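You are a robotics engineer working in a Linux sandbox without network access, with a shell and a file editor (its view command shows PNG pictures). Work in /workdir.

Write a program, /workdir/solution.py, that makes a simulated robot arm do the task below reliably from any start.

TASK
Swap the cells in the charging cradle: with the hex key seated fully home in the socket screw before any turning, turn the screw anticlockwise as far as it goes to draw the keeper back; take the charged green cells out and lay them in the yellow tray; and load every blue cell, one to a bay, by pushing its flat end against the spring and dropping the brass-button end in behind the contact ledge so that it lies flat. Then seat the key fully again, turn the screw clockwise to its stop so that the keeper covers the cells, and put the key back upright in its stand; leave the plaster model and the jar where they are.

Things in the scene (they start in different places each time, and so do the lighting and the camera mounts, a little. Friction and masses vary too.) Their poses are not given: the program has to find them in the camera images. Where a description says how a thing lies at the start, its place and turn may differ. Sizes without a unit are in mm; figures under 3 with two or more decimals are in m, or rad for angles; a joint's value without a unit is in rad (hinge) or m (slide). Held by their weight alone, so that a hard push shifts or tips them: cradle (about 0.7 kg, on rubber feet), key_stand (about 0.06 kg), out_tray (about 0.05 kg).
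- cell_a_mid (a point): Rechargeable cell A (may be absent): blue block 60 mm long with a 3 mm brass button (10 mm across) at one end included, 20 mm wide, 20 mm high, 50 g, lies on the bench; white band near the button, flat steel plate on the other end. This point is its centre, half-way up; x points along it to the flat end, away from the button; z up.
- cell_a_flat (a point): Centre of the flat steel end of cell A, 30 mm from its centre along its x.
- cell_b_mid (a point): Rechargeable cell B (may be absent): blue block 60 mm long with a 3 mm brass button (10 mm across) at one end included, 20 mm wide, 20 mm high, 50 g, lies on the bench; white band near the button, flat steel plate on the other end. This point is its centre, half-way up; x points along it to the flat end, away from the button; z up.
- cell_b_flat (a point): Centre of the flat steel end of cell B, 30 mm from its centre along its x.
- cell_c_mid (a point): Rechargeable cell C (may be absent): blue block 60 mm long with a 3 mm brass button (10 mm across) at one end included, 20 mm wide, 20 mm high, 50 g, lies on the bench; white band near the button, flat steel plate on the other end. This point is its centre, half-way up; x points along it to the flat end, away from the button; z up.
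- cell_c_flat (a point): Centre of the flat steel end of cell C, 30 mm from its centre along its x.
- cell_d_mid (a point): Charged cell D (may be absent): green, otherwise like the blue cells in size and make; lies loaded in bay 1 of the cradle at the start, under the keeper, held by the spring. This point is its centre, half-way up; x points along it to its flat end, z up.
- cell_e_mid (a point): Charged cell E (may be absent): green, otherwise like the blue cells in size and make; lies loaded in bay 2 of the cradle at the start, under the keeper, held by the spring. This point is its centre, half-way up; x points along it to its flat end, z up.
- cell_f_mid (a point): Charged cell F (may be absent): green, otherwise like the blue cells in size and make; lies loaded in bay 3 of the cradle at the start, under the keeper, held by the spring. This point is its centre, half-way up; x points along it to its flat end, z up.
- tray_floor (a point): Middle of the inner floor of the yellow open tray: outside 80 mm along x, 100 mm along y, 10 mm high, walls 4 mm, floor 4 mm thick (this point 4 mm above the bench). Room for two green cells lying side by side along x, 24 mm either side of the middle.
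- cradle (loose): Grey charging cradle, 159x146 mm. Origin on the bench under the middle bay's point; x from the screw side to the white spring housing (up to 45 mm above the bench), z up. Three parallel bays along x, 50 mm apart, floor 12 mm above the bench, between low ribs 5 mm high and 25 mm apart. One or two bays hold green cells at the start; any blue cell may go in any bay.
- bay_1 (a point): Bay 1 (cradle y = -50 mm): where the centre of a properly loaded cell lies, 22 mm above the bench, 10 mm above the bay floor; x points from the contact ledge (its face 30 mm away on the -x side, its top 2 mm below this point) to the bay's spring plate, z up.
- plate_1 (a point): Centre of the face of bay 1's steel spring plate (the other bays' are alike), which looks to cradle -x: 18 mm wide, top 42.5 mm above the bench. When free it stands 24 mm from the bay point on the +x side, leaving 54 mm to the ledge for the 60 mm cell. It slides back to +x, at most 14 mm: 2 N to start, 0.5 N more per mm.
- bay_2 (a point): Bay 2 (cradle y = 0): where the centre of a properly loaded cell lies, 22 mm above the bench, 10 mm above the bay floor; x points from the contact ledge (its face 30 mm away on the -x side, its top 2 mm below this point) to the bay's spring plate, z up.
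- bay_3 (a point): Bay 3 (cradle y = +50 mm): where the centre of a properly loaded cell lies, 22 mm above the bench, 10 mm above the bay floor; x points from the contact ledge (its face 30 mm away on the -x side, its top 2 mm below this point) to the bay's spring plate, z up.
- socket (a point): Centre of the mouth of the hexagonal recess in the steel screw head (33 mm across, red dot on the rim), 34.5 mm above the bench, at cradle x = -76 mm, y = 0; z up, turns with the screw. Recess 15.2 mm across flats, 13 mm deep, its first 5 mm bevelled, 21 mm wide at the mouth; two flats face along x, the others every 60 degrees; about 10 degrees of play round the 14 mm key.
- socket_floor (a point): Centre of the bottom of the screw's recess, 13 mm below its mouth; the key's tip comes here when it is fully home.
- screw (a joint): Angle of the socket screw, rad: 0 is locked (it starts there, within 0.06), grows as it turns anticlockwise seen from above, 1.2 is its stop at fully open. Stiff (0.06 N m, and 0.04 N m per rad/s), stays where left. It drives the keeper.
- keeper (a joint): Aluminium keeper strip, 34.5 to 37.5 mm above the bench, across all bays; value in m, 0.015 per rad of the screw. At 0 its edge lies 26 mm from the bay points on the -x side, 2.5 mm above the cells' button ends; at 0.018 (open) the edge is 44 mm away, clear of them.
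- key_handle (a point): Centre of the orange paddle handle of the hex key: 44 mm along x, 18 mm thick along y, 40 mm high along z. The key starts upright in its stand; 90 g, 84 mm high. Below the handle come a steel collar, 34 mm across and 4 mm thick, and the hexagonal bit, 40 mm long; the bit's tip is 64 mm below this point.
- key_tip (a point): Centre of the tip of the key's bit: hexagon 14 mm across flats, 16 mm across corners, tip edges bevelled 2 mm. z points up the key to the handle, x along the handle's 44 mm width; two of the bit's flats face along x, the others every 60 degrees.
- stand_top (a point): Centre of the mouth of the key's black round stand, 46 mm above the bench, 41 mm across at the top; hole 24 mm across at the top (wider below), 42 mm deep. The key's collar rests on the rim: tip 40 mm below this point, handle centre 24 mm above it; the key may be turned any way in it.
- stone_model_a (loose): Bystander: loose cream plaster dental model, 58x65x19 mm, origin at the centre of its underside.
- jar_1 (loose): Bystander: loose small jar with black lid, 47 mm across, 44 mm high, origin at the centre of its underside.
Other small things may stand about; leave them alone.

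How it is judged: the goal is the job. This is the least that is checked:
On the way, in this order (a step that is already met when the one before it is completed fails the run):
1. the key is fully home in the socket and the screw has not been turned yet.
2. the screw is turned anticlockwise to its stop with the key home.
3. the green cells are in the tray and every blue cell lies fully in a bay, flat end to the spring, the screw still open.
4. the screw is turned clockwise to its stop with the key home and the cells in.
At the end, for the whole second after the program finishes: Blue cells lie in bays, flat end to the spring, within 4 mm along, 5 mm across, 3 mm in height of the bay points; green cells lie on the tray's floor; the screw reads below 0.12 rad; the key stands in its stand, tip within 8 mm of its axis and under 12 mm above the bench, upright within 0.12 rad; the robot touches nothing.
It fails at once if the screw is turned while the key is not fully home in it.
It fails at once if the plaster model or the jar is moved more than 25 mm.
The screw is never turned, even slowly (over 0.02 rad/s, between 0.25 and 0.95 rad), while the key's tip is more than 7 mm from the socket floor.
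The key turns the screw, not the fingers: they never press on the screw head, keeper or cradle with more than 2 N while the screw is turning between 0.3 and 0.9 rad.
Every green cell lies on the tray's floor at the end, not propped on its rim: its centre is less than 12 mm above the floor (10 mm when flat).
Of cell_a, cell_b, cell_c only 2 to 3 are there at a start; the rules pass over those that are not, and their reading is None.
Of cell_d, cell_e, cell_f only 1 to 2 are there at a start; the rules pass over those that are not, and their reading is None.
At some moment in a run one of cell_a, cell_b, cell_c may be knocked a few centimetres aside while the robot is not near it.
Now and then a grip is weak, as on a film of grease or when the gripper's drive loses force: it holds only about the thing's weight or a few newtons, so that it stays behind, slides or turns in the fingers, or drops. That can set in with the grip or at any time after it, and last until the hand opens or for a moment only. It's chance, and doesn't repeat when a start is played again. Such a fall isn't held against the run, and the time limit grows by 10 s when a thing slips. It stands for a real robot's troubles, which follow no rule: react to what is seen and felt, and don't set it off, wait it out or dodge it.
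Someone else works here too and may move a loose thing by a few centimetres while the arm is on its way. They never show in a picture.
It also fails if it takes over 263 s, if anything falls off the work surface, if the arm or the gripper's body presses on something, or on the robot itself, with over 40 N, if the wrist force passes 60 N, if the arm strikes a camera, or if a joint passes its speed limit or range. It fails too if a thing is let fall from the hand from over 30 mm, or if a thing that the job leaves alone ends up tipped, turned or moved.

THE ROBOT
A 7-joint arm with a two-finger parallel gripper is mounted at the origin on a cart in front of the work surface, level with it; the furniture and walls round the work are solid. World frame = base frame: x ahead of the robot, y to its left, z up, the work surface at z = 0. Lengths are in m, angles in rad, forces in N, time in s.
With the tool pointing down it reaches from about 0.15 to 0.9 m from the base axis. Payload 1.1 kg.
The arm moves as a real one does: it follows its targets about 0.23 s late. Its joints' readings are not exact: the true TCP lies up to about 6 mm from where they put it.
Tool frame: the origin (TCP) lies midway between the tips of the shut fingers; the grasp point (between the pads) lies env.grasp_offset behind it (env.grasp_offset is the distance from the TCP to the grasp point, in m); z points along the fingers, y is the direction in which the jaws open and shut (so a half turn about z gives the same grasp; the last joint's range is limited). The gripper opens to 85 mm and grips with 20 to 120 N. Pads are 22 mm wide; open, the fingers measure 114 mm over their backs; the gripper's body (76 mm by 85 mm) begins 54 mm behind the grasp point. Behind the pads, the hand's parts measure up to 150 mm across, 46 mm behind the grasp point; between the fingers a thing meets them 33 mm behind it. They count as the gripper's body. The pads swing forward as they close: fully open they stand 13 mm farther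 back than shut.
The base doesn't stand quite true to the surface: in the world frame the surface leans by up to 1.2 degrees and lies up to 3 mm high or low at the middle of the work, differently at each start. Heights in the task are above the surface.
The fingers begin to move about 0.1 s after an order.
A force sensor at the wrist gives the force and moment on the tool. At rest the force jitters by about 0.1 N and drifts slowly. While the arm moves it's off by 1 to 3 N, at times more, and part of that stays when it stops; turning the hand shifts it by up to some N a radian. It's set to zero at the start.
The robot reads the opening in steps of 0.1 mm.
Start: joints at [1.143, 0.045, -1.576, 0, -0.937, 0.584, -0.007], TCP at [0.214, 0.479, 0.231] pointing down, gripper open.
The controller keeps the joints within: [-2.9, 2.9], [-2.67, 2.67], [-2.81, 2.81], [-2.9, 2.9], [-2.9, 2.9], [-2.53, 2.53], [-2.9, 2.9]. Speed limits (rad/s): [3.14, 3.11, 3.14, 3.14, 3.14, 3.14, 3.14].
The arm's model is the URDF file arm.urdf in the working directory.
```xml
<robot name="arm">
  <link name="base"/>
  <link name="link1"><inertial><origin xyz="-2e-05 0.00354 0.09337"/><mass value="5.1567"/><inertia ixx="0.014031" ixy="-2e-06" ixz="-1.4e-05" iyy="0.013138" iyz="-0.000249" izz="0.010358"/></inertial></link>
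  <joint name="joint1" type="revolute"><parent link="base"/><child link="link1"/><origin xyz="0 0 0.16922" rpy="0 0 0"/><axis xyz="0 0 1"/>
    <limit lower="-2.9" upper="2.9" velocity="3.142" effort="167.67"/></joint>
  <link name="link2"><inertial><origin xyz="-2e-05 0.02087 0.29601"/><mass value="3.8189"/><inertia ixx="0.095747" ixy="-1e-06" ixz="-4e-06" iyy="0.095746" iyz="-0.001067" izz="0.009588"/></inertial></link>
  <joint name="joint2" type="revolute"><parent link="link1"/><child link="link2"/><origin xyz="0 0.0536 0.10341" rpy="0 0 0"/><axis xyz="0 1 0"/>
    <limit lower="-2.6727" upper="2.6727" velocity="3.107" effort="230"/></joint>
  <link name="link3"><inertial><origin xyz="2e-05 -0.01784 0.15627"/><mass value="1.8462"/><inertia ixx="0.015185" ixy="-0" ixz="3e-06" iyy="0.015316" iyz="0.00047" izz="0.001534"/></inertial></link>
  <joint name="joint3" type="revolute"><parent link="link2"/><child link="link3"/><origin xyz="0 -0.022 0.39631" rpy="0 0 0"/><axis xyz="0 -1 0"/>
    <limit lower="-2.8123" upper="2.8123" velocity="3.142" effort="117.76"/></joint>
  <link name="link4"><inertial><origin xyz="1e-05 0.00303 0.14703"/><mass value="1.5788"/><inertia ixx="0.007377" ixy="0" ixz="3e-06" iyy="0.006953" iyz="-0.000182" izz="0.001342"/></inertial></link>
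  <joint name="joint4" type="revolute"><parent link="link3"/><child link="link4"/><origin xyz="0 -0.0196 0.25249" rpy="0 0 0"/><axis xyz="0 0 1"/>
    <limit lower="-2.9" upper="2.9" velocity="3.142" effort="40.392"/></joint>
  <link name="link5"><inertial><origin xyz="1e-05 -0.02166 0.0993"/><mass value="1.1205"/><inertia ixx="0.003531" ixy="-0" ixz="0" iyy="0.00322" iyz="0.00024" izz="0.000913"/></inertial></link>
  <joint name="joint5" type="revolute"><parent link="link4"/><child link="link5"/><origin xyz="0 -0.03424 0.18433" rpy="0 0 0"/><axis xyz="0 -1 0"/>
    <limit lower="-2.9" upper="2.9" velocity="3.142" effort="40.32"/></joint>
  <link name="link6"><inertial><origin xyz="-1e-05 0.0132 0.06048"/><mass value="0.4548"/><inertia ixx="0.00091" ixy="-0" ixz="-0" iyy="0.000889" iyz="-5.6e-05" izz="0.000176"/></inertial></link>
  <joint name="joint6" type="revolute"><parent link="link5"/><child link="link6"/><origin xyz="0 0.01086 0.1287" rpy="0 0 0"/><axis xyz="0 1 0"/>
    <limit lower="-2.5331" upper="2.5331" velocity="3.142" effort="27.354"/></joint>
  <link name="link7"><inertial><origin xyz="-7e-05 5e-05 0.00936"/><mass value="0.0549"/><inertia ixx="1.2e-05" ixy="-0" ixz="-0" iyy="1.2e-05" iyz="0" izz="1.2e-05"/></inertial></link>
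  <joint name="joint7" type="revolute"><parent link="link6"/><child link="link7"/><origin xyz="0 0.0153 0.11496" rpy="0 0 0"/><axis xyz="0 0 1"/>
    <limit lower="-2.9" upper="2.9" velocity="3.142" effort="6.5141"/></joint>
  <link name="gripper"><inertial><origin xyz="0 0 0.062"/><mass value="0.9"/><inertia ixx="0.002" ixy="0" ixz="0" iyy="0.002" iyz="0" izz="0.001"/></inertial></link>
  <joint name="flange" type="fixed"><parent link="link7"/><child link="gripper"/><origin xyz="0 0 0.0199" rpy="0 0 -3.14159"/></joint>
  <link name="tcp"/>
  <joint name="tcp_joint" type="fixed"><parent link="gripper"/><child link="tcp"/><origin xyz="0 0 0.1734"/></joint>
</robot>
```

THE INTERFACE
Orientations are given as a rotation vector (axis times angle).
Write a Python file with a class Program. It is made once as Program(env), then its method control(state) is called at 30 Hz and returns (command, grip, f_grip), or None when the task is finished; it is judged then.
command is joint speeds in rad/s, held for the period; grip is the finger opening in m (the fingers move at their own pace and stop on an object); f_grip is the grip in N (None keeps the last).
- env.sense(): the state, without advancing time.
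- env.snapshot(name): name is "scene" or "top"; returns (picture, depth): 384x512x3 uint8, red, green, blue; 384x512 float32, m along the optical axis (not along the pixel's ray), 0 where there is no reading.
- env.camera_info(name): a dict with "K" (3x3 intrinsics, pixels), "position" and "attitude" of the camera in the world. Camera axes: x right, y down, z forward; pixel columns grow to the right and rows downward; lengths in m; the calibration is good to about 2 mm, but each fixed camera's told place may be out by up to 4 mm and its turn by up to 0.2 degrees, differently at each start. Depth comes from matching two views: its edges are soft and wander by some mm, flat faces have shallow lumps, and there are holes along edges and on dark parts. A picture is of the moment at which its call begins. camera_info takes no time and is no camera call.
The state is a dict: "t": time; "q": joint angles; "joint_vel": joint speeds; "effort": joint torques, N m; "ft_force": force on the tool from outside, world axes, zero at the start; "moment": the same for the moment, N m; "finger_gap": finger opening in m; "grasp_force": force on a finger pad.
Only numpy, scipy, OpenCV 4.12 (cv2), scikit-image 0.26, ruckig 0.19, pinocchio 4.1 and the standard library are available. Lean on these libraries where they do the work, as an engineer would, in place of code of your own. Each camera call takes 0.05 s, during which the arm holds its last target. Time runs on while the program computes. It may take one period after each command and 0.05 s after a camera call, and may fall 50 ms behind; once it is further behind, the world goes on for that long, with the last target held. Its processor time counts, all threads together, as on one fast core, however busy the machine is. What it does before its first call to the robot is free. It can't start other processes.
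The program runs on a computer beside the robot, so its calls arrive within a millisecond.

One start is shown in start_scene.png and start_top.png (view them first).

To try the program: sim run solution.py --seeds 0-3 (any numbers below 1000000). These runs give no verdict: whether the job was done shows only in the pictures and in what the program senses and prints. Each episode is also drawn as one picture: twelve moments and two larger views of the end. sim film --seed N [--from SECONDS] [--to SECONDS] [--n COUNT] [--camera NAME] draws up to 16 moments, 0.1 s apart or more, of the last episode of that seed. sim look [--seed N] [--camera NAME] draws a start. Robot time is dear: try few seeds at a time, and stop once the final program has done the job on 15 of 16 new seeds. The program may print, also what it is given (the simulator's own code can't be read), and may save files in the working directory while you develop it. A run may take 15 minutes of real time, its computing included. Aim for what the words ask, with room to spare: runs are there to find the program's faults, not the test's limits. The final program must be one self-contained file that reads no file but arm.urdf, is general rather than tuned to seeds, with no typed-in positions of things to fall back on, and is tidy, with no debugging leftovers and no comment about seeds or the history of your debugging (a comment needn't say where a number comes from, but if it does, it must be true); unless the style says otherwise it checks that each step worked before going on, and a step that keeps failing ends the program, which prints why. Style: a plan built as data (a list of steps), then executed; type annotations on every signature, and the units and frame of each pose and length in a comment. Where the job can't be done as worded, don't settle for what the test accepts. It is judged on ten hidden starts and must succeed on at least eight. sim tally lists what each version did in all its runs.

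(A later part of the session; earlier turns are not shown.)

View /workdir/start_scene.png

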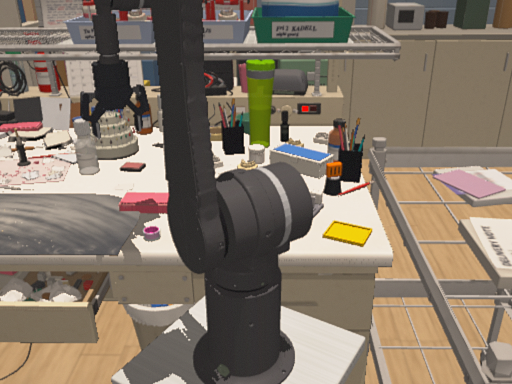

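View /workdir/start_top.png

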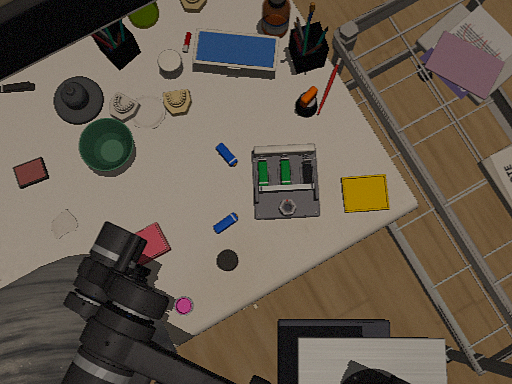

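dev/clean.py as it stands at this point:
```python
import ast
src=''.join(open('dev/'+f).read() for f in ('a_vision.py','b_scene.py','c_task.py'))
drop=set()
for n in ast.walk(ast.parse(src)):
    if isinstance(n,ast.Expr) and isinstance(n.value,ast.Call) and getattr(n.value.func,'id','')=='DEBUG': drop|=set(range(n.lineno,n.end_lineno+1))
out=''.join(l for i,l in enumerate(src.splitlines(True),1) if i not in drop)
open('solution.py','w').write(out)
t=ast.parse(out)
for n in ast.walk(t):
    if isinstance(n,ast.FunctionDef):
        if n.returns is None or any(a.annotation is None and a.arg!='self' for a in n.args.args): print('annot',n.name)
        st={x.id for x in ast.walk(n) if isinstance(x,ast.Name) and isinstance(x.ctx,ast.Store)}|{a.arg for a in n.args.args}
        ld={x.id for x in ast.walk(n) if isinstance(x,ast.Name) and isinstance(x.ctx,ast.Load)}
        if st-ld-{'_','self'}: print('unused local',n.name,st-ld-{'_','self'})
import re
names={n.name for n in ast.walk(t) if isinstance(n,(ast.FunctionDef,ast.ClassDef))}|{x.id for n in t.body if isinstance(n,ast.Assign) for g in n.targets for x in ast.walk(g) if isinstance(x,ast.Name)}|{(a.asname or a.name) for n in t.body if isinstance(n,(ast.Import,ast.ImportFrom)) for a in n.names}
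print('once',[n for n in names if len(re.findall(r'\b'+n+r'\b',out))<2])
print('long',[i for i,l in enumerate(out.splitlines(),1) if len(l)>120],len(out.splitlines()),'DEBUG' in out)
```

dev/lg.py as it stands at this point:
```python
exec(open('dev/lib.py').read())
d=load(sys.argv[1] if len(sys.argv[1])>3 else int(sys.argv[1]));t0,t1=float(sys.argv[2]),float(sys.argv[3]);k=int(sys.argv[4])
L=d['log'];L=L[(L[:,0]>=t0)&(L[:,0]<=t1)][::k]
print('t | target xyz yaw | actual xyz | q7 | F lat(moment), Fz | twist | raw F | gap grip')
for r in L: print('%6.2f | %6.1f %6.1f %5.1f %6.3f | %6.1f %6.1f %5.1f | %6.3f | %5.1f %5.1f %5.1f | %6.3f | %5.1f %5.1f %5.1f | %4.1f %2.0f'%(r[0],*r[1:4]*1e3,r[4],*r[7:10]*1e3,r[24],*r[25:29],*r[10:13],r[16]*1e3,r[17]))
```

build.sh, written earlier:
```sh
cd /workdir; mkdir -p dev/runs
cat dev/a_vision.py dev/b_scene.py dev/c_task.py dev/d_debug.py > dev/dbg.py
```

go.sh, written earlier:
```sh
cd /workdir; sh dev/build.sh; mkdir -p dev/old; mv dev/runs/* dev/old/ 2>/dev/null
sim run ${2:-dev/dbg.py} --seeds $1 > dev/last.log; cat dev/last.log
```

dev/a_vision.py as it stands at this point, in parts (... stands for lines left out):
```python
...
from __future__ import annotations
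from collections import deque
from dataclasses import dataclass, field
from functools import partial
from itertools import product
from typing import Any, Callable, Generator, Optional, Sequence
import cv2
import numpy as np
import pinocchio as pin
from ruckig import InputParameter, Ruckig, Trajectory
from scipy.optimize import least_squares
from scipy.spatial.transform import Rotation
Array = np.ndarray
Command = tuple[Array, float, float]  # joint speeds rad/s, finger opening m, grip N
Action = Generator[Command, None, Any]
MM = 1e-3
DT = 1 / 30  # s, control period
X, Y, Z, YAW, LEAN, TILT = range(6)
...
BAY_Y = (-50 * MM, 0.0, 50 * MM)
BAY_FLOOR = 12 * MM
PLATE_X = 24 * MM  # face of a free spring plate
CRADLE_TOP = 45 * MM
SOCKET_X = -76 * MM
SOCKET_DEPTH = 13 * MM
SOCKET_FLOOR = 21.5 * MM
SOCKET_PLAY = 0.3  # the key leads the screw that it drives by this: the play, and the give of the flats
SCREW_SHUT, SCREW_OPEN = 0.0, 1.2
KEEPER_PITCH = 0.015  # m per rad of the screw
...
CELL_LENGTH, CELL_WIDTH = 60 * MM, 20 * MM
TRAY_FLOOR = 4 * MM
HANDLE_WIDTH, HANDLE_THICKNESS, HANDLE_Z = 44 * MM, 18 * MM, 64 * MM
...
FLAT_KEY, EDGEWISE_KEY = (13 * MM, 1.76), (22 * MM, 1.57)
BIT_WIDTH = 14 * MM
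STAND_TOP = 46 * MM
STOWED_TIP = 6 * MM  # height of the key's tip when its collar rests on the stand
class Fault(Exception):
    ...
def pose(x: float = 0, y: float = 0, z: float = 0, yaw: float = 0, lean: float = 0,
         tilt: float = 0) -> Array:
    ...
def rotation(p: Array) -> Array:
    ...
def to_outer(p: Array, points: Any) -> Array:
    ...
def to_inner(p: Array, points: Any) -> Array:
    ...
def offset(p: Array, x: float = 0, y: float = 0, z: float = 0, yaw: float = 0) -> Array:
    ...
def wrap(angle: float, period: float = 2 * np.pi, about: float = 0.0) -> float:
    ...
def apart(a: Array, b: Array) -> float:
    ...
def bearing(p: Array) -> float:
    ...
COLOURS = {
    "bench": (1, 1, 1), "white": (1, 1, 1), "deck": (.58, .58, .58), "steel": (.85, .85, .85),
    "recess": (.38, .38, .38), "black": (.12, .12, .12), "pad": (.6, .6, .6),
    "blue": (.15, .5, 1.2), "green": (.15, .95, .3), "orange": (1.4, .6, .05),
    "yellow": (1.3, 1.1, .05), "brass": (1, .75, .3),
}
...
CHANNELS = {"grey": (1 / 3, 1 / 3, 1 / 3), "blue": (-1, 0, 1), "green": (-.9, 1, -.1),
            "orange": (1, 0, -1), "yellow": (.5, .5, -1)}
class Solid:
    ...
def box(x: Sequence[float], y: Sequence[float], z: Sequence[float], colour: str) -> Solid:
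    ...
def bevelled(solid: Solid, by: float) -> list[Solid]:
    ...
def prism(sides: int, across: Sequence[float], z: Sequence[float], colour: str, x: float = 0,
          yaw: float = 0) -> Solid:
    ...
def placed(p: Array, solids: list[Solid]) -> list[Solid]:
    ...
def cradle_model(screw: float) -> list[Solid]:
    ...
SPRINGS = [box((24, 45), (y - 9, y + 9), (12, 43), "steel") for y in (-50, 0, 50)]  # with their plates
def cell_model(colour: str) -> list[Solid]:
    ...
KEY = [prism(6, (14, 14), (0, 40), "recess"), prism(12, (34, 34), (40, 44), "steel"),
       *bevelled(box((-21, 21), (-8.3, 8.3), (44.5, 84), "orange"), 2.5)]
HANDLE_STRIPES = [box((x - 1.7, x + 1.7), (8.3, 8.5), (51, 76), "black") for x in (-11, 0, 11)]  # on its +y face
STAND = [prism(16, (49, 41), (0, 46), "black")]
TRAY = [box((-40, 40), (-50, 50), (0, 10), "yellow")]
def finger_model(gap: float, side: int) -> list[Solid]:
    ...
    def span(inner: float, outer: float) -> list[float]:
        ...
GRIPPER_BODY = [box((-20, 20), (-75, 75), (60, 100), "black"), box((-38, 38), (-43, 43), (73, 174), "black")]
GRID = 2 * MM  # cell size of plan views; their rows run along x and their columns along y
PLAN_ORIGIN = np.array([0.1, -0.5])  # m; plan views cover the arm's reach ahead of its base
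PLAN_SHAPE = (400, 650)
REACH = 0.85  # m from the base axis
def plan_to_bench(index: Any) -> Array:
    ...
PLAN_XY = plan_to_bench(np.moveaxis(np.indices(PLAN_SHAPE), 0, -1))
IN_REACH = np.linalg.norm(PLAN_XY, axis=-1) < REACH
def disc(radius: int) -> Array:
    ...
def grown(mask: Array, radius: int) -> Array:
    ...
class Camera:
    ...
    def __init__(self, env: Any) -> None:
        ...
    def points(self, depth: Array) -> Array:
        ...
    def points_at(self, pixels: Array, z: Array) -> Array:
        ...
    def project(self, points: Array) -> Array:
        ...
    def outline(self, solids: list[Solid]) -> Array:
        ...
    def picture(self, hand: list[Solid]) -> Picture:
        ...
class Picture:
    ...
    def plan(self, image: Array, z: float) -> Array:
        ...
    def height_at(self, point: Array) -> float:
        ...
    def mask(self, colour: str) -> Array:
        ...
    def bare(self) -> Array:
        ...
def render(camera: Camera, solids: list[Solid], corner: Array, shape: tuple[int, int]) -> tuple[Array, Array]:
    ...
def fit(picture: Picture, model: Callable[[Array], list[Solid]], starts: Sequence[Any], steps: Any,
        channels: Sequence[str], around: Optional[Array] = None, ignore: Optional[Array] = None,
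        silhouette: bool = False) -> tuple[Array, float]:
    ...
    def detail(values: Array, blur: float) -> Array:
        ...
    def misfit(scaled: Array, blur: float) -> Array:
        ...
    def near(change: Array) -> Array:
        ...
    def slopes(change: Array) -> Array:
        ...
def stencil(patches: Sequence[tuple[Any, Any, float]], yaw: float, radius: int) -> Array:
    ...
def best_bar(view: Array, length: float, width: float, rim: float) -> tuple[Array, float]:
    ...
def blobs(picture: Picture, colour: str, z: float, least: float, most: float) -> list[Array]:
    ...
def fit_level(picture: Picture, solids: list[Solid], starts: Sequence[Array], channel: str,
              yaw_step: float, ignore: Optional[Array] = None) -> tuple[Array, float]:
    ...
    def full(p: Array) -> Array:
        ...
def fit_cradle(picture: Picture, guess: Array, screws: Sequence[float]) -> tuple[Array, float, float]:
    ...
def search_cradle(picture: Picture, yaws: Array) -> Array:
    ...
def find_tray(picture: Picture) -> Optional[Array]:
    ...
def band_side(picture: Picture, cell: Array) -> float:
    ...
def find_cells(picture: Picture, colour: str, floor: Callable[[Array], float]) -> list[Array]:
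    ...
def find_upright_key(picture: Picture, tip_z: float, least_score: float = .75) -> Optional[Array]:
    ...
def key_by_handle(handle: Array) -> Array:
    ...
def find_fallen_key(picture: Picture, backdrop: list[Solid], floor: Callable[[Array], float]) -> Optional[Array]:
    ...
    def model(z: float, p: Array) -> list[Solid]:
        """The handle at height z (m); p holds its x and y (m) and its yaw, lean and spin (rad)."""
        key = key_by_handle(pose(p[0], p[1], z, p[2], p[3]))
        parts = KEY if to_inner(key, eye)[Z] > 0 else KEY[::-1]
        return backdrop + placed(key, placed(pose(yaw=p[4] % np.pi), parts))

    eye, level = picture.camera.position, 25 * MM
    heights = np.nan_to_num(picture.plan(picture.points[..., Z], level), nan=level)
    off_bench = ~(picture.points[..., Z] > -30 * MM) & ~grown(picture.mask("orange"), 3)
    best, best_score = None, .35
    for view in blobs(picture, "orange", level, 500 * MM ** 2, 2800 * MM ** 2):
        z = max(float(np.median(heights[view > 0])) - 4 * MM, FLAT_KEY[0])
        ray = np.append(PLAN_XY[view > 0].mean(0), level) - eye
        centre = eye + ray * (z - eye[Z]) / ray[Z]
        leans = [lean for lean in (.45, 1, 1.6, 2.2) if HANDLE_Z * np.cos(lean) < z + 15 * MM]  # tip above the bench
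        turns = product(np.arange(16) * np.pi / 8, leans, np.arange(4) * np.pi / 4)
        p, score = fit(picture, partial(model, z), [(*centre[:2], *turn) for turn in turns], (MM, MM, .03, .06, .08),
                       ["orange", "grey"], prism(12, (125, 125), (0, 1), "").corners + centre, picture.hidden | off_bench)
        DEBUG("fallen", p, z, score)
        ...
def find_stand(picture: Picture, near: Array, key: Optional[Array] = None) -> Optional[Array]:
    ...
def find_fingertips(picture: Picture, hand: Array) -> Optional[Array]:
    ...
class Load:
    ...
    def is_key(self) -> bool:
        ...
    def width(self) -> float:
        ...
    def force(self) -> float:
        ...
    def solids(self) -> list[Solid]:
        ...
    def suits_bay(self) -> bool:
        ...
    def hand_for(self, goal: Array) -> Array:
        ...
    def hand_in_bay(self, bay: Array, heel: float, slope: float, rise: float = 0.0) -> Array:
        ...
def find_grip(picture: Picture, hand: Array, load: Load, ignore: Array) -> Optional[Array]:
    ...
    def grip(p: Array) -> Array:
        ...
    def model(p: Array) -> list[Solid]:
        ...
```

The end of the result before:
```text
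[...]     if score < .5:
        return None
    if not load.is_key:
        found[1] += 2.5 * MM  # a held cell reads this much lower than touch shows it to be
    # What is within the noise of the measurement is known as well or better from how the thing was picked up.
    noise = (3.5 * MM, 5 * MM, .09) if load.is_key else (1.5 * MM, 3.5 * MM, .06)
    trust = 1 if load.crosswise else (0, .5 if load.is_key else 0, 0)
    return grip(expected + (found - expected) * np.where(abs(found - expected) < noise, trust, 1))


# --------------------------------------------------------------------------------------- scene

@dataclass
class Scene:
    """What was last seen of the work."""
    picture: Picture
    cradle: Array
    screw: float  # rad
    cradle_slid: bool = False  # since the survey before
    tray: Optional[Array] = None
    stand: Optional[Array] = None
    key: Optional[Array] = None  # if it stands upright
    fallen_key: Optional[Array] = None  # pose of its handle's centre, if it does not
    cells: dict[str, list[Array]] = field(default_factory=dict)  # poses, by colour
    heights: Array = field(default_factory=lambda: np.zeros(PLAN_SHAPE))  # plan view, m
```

```bash
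cd /workdir; python - <<'E'
exec(open('dev/ed.py').read())
edit('dev/a_vision.py',[("""        p, score = fit(picture, partial(model, z), [(*centre[:2], *turn) for turn in turns], (MM, MM, .03, .06, .08),
                       ["orange", "grey"], prism(12, (125, 125), (0, 1), "").corners + centre, picture.hidden | off_bench)
""","""        around = prism(12, (125, 125), (0, 1), "").corners + centre
        p, score = fit(picture, partial(model, z), [(*centre[:2], *turn) for turn in turns], (MM, MM, .03, .06, .08),
                       ["orange", "grey"], around, picture.hidden | off_bench)
""")])
E
python dev/clean.py; sh dev/build.sh
cat > dev/f_slide.py <<'E'

# the key slides down in the fingers at the first lift, and the grip then comes back
_B2 = Program
_S = dict(t0=None, lied=False)
_weak = Arm.grip_is_weak.fget
def _w(self):
    if _S['t0'] is not None and not _S['lied']:
        _S['lied'] = True; return True
    return _weak(self)
Arm.grip_is_weak = property(_w)
class Program(_B2):
    def control(self, s):
        if s['t'] > 30: self.commands = iter(())
        c = super().control(s)
        if c is None: return c
        a = self.arm
        if _S['t0'] is None and a.load and a.load.is_key: _S['t0'] = s['t']
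        if _S['t0'] is not None and .3 < s['t'] - _S['t0'] < .5: c = (c[0], .0205, c[2])
        return c
E
cat dev/dbg.py dev/f_slide.py > dev/sl.py; sh dev/go.sh 32 dev/sl.py; tail -12 dev/runs/*.txt; python dev/lg.py 0 19.9 25 3
```

```text
once ['Program', 'annotations']
long [] 1752 False
seed 32: ran (31.32 s, 1.48 s of it while the program computed)
  peaks (forces smoothed over 0.04 s; joint_speed as a share of its limit): {'wrist_N': 26.25, 'joint_speed': 0.49}; upsets: ['cell_c knocked at 22.3 s']
  printed:
    dev/runs/1799229414066
       1.6 s  match the arm to the camera
      12.6 s  open the keeper
seed 32 drawn, picture: /workdir/pics/film_66_32.png
1 run
        12.6 blue [0.5088, 0.3753, 0.01, 3.6136, 0.0, 0.0] 0.9747 0.9188 0.7616
        12.6 green [0.498, 0.1849, 0.022, -0.0647, 0.0, 0.0] 0.9177 0.9726 0.8465
        12.6 key [0.5869, 0.1015, 0.006, 0.5546, 0.0, 0.0] 0.9714
        12.6 stand [0.5872, 0.1006] 0.7164 0.984
        12.6 survey [[1.8958, -50.0028]] []
12.6 open the keeper
        16.0 key [0.5868, 0.1015, 0.006, 0.5534, 0.0, 0.0] 0.9687
        20.1 grasp 17.082 59.1927 [-2.2707, -0.0879, 6.7328]
        20.7 weak at lift
        23.5 grasp 17.082 58.8725 [-0.5488, -0.6547, 3.7082]
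        27.1 grip orange [-0.3636, -1.2615, 0.012] 0.9239
        27.1 cradle [0.6362, 0.2164] -0.002 0.0957 0.785
t | target xyz yaw | actual xyz | q7 | F lat(moment), Fz | twist | raw F | gap grip
 19.90 |  586.9  101.5  61.0  0.555 |  587.6  101.5  61.9 | -0.404 |   0.0   0.0   0.2 |  0.006 |  -0.5  -0.4   0.1 | 41.8  0
 20.00 |  586.9  101.5  61.0  0.555 |  587.6  101.5  61.8 | -0.404 |  -0.0   0.0   0.3 |  0.001 |  -0.5  -0.0   0.1 | 26.7  0
 20.10 |  586.9  101.5  61.0  0.555 |  587.6  101.5  61.8 | -0.404 |  -2.3   0.0   6.7 | -0.008 |  -2.4  -0.2   6.6 | 17.1 59
 20.20 |  586.9  101.5  61.7  0.555 |  587.6  101.5  61.8 | -0.404 |  -1.7  -0.2   6.8 |  0.012 |  -2.5  -0.7   6.6 | 17.1 59
 20.30 |  586.9  101.5  66.6  0.555 |  587.6  101.5  61.9 | -0.404 |  -1.7  -0.2   6.7 |  0.017 |  -2.7  -0.4   6.5 | 17.1 59
 20.40 |  586.9  101.5  75.0  0.555 |  587.6  101.5  61.8 | -0.404 |  -1.7  -0.2   6.6 | -0.003 |  -2.4  -0.4   6.4 | 17.1 59
 20.50 |  586.9  101.5  82.7  0.555 |  587.3  101.5  62.3 | -0.404 |   0.2   0.0  -1.2 | -0.005 |   0.3  -0.2  -1.4 | 17.1 58
 20.60 |  586.9  101.5  85.8  0.555 |  584.8  101.1  67.0 | -0.404 |  -0.1  -0.1  -0.2 |  0.007 |  -0.5   0.6  -0.3 | 20.4  0
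 20.70 |  586.9  101.5  86.0  0.555 |  586.3  101.4  75.7 | -0.404 |   0.0  -0.1   0.7 |  0.017 |  -0.2   1.3   0.5 | 20.4  0
 20.80 |  586.9  101.5  86.0  0.555 |  587.6  101.6  82.0 | -0.404 |   0.0   0.1  -1.2 |  0.008 |  -0.7   0.2  -1.3 | 16.2 59
 20.90 |  586.9  101.5  86.0  0.555 |  587.5  101.6  84.5 | -0.404 |  -0.0  -0.0  -1.1 |  0.011 |  -0.7  -1.0  -1.2 | 16.2 59
 21.00 |  586.9  101.5  85.3  0.555 |  587.3  101.6  85.4 | -0.404 |  -0.1   0.0  -0.7 |  0.004 |  -0.5  -0.1  -0.9 | 16.2 59
 21.10 |  586.9  101.5  83.1  0.555 |  587.3  101.6  85.8 | -0.404 |  -0.0   0.0  -0.8 |  0.002 |  -0.4   0.1  -1.0 | 16.2 59
 21.20 |  586.9  101.5  80.9  0.555 |  587.3  101.6  85.8 | -0.404 |   0.0  -0.0  -0.9 | -0.007 |  -0.5  -0.1  -1.1 | 16.2 59
 21.30 |  586.9  101.5  78.6  0.555 |  587.3  101.6  85.8 | -0.404 |  -0.0  -0.0  -0.8 | -0.004 |  -0.4  -0.0  -0.9 | 16.2 59
 21.40 |  586.9  101.5  76.4  0.555 |  587.4  101.6  85.8 | -0.404 |  -0.1  -0.1  -0.8 |  0.018 |  -0.7   0.1  -0.9 | 16.2 59
 21.50 |  586.9  101.5  74.2  0.555 |  589.1  101.9  84.6 | -0.404 |   0.0  -0.0  -0.7 |  0.004 |  -0.4   0.0  -0.8 | 16.2 59
 21.60 |  586.9  101.5  72.0  0.555 |  589.0  101.9  81.4 | -0.404 |   0.0  -0.0  -0.3 | -0.008 |   0.0  -0.0  -0.5 | 16.2 59
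 21.70 |  586.9  101.5  85.6  0.555 |  589.0  101.9  79.6 | -0.403 |  -4.5   0.3  26.5 | -0.009 |  -6.3   1.2  26.4 | 16.2 63
 21.80 |  586.9  101.5  79.6  0.555 |  588.9  101.9  79.6 | -0.404 |  -5.0   0.6  23.3 | -0.004 |  -5.6   0.8  23.2 | 16.2 62
 21.90 |  586.9  101.5  79.6  0.555 |  588.7  101.8  79.7 | -0.404 |  -1.3   0.6  12.4 |  0.005 |  -2.0   0.9  12.2 | 16.2 61
 22.00 |  586.9  101.5  79.6  0.555 |  588.6  101.8  79.5 | -0.404 |  -0.1  -0.1  -0.2 |  0.010 |  -0.9  -0.1  -0.4 | 26.0  0
 22.10 |  586.9  101.5  78.1  0.555 |  588.2  101.7  79.5 | -0.404 |  -0.1   0.0   0.2 | -0.002 |  -0.3   0.0   0.0 | 26.1  0
 22.20 |  586.9  101.5  75.9  0.555 |  587.9  101.7  79.3 | -0.404 |  -0.0   0.1   0.1 | -0.006 |  -0.2  -0.1  -0.0 | 26.1  0
 22.30 |  586.9  101.5  73.6  0.555 |  587.7  101.6  78.7 | -0.404 |  -0.0   0.1   0.1 |  0.000 |  -0.4   0.2  -0.1 | 26.1  0
 22.40 |  586.9  101.5  71.4  0.555 |  587.4  101.6  78.0 | -0.404 |  -0.0   0.0  -0.0 | -0.017 |  -0.5  -0.2  -0.2 | 26.1  0
 22.50 |  586.9  101.5  69.2  0.555 |  587.2  101.5  77.1 | -0.404 |  -0.1  -0.1   0.3 |  0.024 |  -0.2   0.4   0.1 | 26.1  0
 22.60 |  586.9  101.5  67.0  0.555 |  587.5  101.6  74.8 | -0.404 |   0.0  -0.1   0.3 | -0.011 |  -0.8   0.0   0.1 | 26.1  0
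 22.70 |  586.9  101.5  64.7  0.555 |  587.4  101.6  71.9 | -0.404 |   0.1  -0.0   0.2 |  0.003 |  -0.2  -0.5   0.1 | 26.1  0
 22.80 |  586.9  101.5  62.5  0.555 |  587.3  101.5  69.1 | -0.404 |   0.0  -0.0  -0.1 |  0.004 |  -0.7  -0.0  -0.2 | 26.1  0
 22.90 |  586.9  101.5  61.0  0.555 |  587.4  101.5  66.7 | -0.404 |   0.0   0.0   0.5 | -0.005 |  -0.1   0.3   0.3 | 26.1  0
 23.00 |  586.9  101.5  61.0  0.555 |  587.4  101.5  64.4 | -0.404 |   0.1   0.0   0.5 |  0.021 |  -0.5  -0.1   0.4 | 26.1  0
 23.10 |  586.9  101.5  61.0  0.555 |  587.3  101.5  62.8 | -0.404 |   0.0  -0.0   0.1 |  0.019 |  -0.1   0.4  -0.1 | 26.1  0
 23.20 |  586.9  101.5  61.0  0.555 |  587.4  101.5  62.1 | -0.404 |  -0.0  -0.1   0.2 |  0.011 |  -0.7  -0.2   0.1 | 26.1  0
 23.30 |  586.9  101.5  61.0  0.555 |  587.5  101.5  62.0 | -0.404 |   0.0   0.1   0.3 |  0.000 |  -0.6  -0.2   0.2 | 26.1  0
 23.40 |  586.9  101.5  61.0  0.555 |  587.5  101.6  61.9 | -0.404 |  -1.0   1.3   3.0 |  0.012 |  -2.1   2.0   2.8 | 17.8  4
 23.50 |  586.9  101.5  61.0  0.555 |  587.6  101.5  61.9 | -0.404 |  -0.4  -0.5   3.7 | -0.007 |  -0.8  -0.2   3.6 | 17.1 59
 23.60 |  586.9  101.5  62.8  0.555 |  587.6  101.5  61.9 | -0.404 |  -0.3   0.0   2.3 | -0.001 |  -0.8   0.3   2.2 | 17.1 59
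 23.70 |  586.9  101.5  69.2  0.555 |  587.6  101.5  61.9 | -0.404 |   0.1   0.1  -0.4 |  0.005 |  -0.4  -0.0  -0.6 | 18.0  7
 23.80 |  586.9  101.5  77.9  0.555 |  587.6  101.5  61.9 | -0.404 |   0.0  -0.1   0.1 |  0.010 |  -0.4  -0.1  -0.0 | 18.0  2
 23.90 |  586.9  101.5  84.3  0.555 |  586.2  101.3  63.5 | -0.404 |   0.2  -0.3  -0.9 |  0.019 |   0.1  -0.5  -1.1 | 18.0  2
 24.00 |  586.9  101.5  86.0  0.555 |  584.9  101.2  70.3 | -0.404 |  -0.0   0.0  -0.7 | -0.018 |  -0.5  -0.1  -0.9 | 16.9 62
 24.10 |  586.9  101.5  86.3  0.555 |  586.8  101.5  78.5 | -0.404 |   0.0  -0.0  -0.4 |  0.002 |  -1.1  -0.2  -0.6 | 16.9 62
 24.20 |  586.9  101.5  91.1  0.555 |  587.7  101.6  83.4 | -0.404 |   0.1  -0.1   0.3 | -0.006 |   0.4  -0.2   0.2 | 16.9 62
 24.30 |  586.9  101.5 102.3  0.555 |  587.3  101.6  86.0 | -0.404 |  -0.0   0.0  -1.3 | -0.000 |  -0.8   0.1  -1.4 | 16.9 62
 24.40 |  586.9  101.5 114.2  0.555 |  586.7  101.5  90.5 | -0.404 |  -0.0  -0.1  -1.4 | -0.006 |  -0.6   1.2  -1.6 | 16.9 62
 24.50 |  586.9  101.5 120.3  0.555 |  586.9  101.6  99.2 | -0.404 |  -0.0  -0.0  -1.7 |  0.012 |  -0.7   0.3  -1.8 | 16.9 62
 24.60 |  586.9  101.5 121.0  0.555 |  587.8  101.8 109.4 | -0.404 |   0.1  -0.0   0.4 |  0.007 |  -1.1   0.5   0.3 | 16.9 62
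 24.70 |  586.9  101.5 122.8  0.555 |  588.4  101.9 116.7 | -0.404 |   0.0  -0.1  -0.1 | -0.003 |   0.1   0.7  -0.2 | 16.9 62
 24.80 |  586.9  101.5 129.3  0.555 |  587.9  101.8 119.9 | -0.404 |   0.0  -0.0  -0.9 |  0.018 |  -0.4   0.1  -1.0 | 16.9 62
 24.90 |  586.9  101.5 132.0  0.555 |  587.1  101.7 122.6 | -0.404 |  -0.1   0.0  -1.1 |  0.013 |   0.1  -0.5  -1.3 | 16.9 62
 25.00 |  586.7  101.7 132.0  0.554 |  587.2  101.7 126.9 | -0.404 |  -0.0   0.0  -1.4 |  0.004 |  -0.2  -0.4  -1.6 | 16.9 62
```

```bash
cd /workdir; python dev/clean.py; md5sum solution.py; sim run solution.py --seeds 100-103 | tee dev/final_a.log
```

```text
once ['Program', 'annotations']
long [] 1752 False
5e85ffee334dca4f9ab07bdb247af216  solution.py
seed 100: ran (192.78 s, 8.1 s of it while the program computed)
  peaks (forces smoothed over 0.04 s; joint_speed as a share of its limit): {'wrist_N': 24.84, 'joint_speed': 0.73}; upsets: ['cell_c knocked at 11.6 s']
  printed:
       1.5 s  match the arm to the camera
      13.2 s  open the keeper
      47.9 s  lay green cell 1 in the tray
      55.6 s    the load slipped out of the fingers
      58.2 s  lay green cell 1 in the tray
      73.7 s  lay green cell 2 in the tray
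      89.8 s  load blue cell 1
     111.2 s  load blue cell 2
     134.1 s  load blue cell 3
     155.5 s  shut the keeper
     190.6 s  finished
seed 101: ran (192.16 s, 5.47 s of it while the program computed)
  peaks (forces smoothed over 0.04 s; joint_speed as a share of its limit): {'wrist_N': 25.24, 'joint_speed': 0.73}; upsets: ['cell_a knocked at 28.5 s']
  printed:
       1.5 s  match the arm to the camera
      13.0 s  open the keeper
      50.0 s  lay green cell 1 in the tray
      65.8 s  load blue cell 1
      71.7 s    the cell was hemmed in and has to be taken afresh
      79.8 s  load blue cell 1
      87.7 s    the grip is too weak to push the spring back
      96.4 s  load blue cell 1
     117.4 s  load blue cell 2
     138.4 s  shut the keeper
     190.1 s  finished
seed 102: ran (157.84 s, 5.09 s of it while the program computed)
  peaks (forces smoothed over 0.04 s; joint_speed as a share of its limit): {'wrist_N': 25.95, 'joint_speed': 0.73}; upsets: ['out_tray was moved 26 mm at 3.2 s', 'cell_b knocked at 10.1 s']
  printed:
       1.6 s  match the arm to the camera
      12.8 s  open the keeper
      49.1 s  lay green cell 1 in the tray
      64.3 s  load blue cell 1
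      84.9 s  load blue cell 2
      90.8 s    the cell was hemmed in and has to be taken afresh
      99.8 s  load blue cell 2
     120.0 s  shut the keeper
     155.8 s  finished
seed 103: ran (163.29 s, 5.61 s of it while the program computed)
  peaks (forces smoothed over 0.04 s; joint_speed as a share of its limit): {'wrist_N': 24.57, 'joint_speed': 0.73}; upsets: ['out_tray was moved 18 mm at 16.1 s', 'cell_b knocked at 22.3 s']
  printed:
       1.6 s  match the arm to the camera
      14.3 s  open the keeper
      51.5 s  lay green cell 1 in the tray
      67.7 s  lay green cell 2 in the tray
      83.8 s  load blue cell 1
     105.3 s  load blue cell 2
     125.8 s  shut the keeper
     161.2 s  finished
seed 100 drawn, picture: /workdir/pics/film_70_100.png
seed 101 drawn, picture: /workdir/pics/film_70_101.png
seed 102 drawn, picture: /workdir/pics/film_70_102.png
seed 103 drawn, picture: /workdir/pics/film_70_103.png
4 run
```

View /workdir/pics/film_70_100.png

```bash
cd /workdir; sim film --seed 101 --from 138 --to 190 --n 16 --camera top
```

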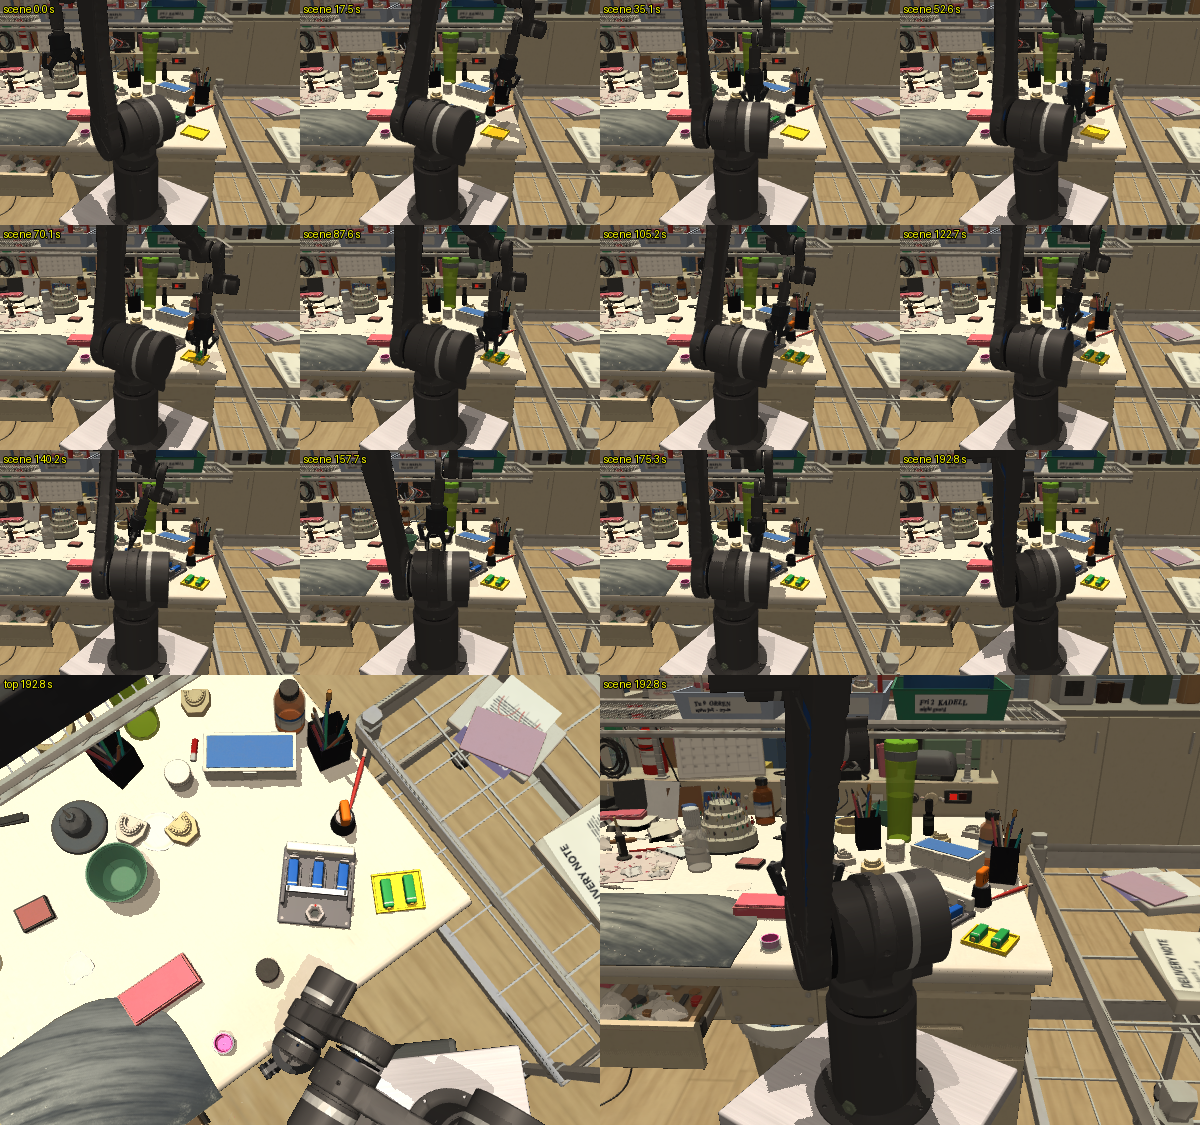

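```text
picture: /workdir/pics/part_6_101.png
```

View /workdir/pics/part_6_101.png

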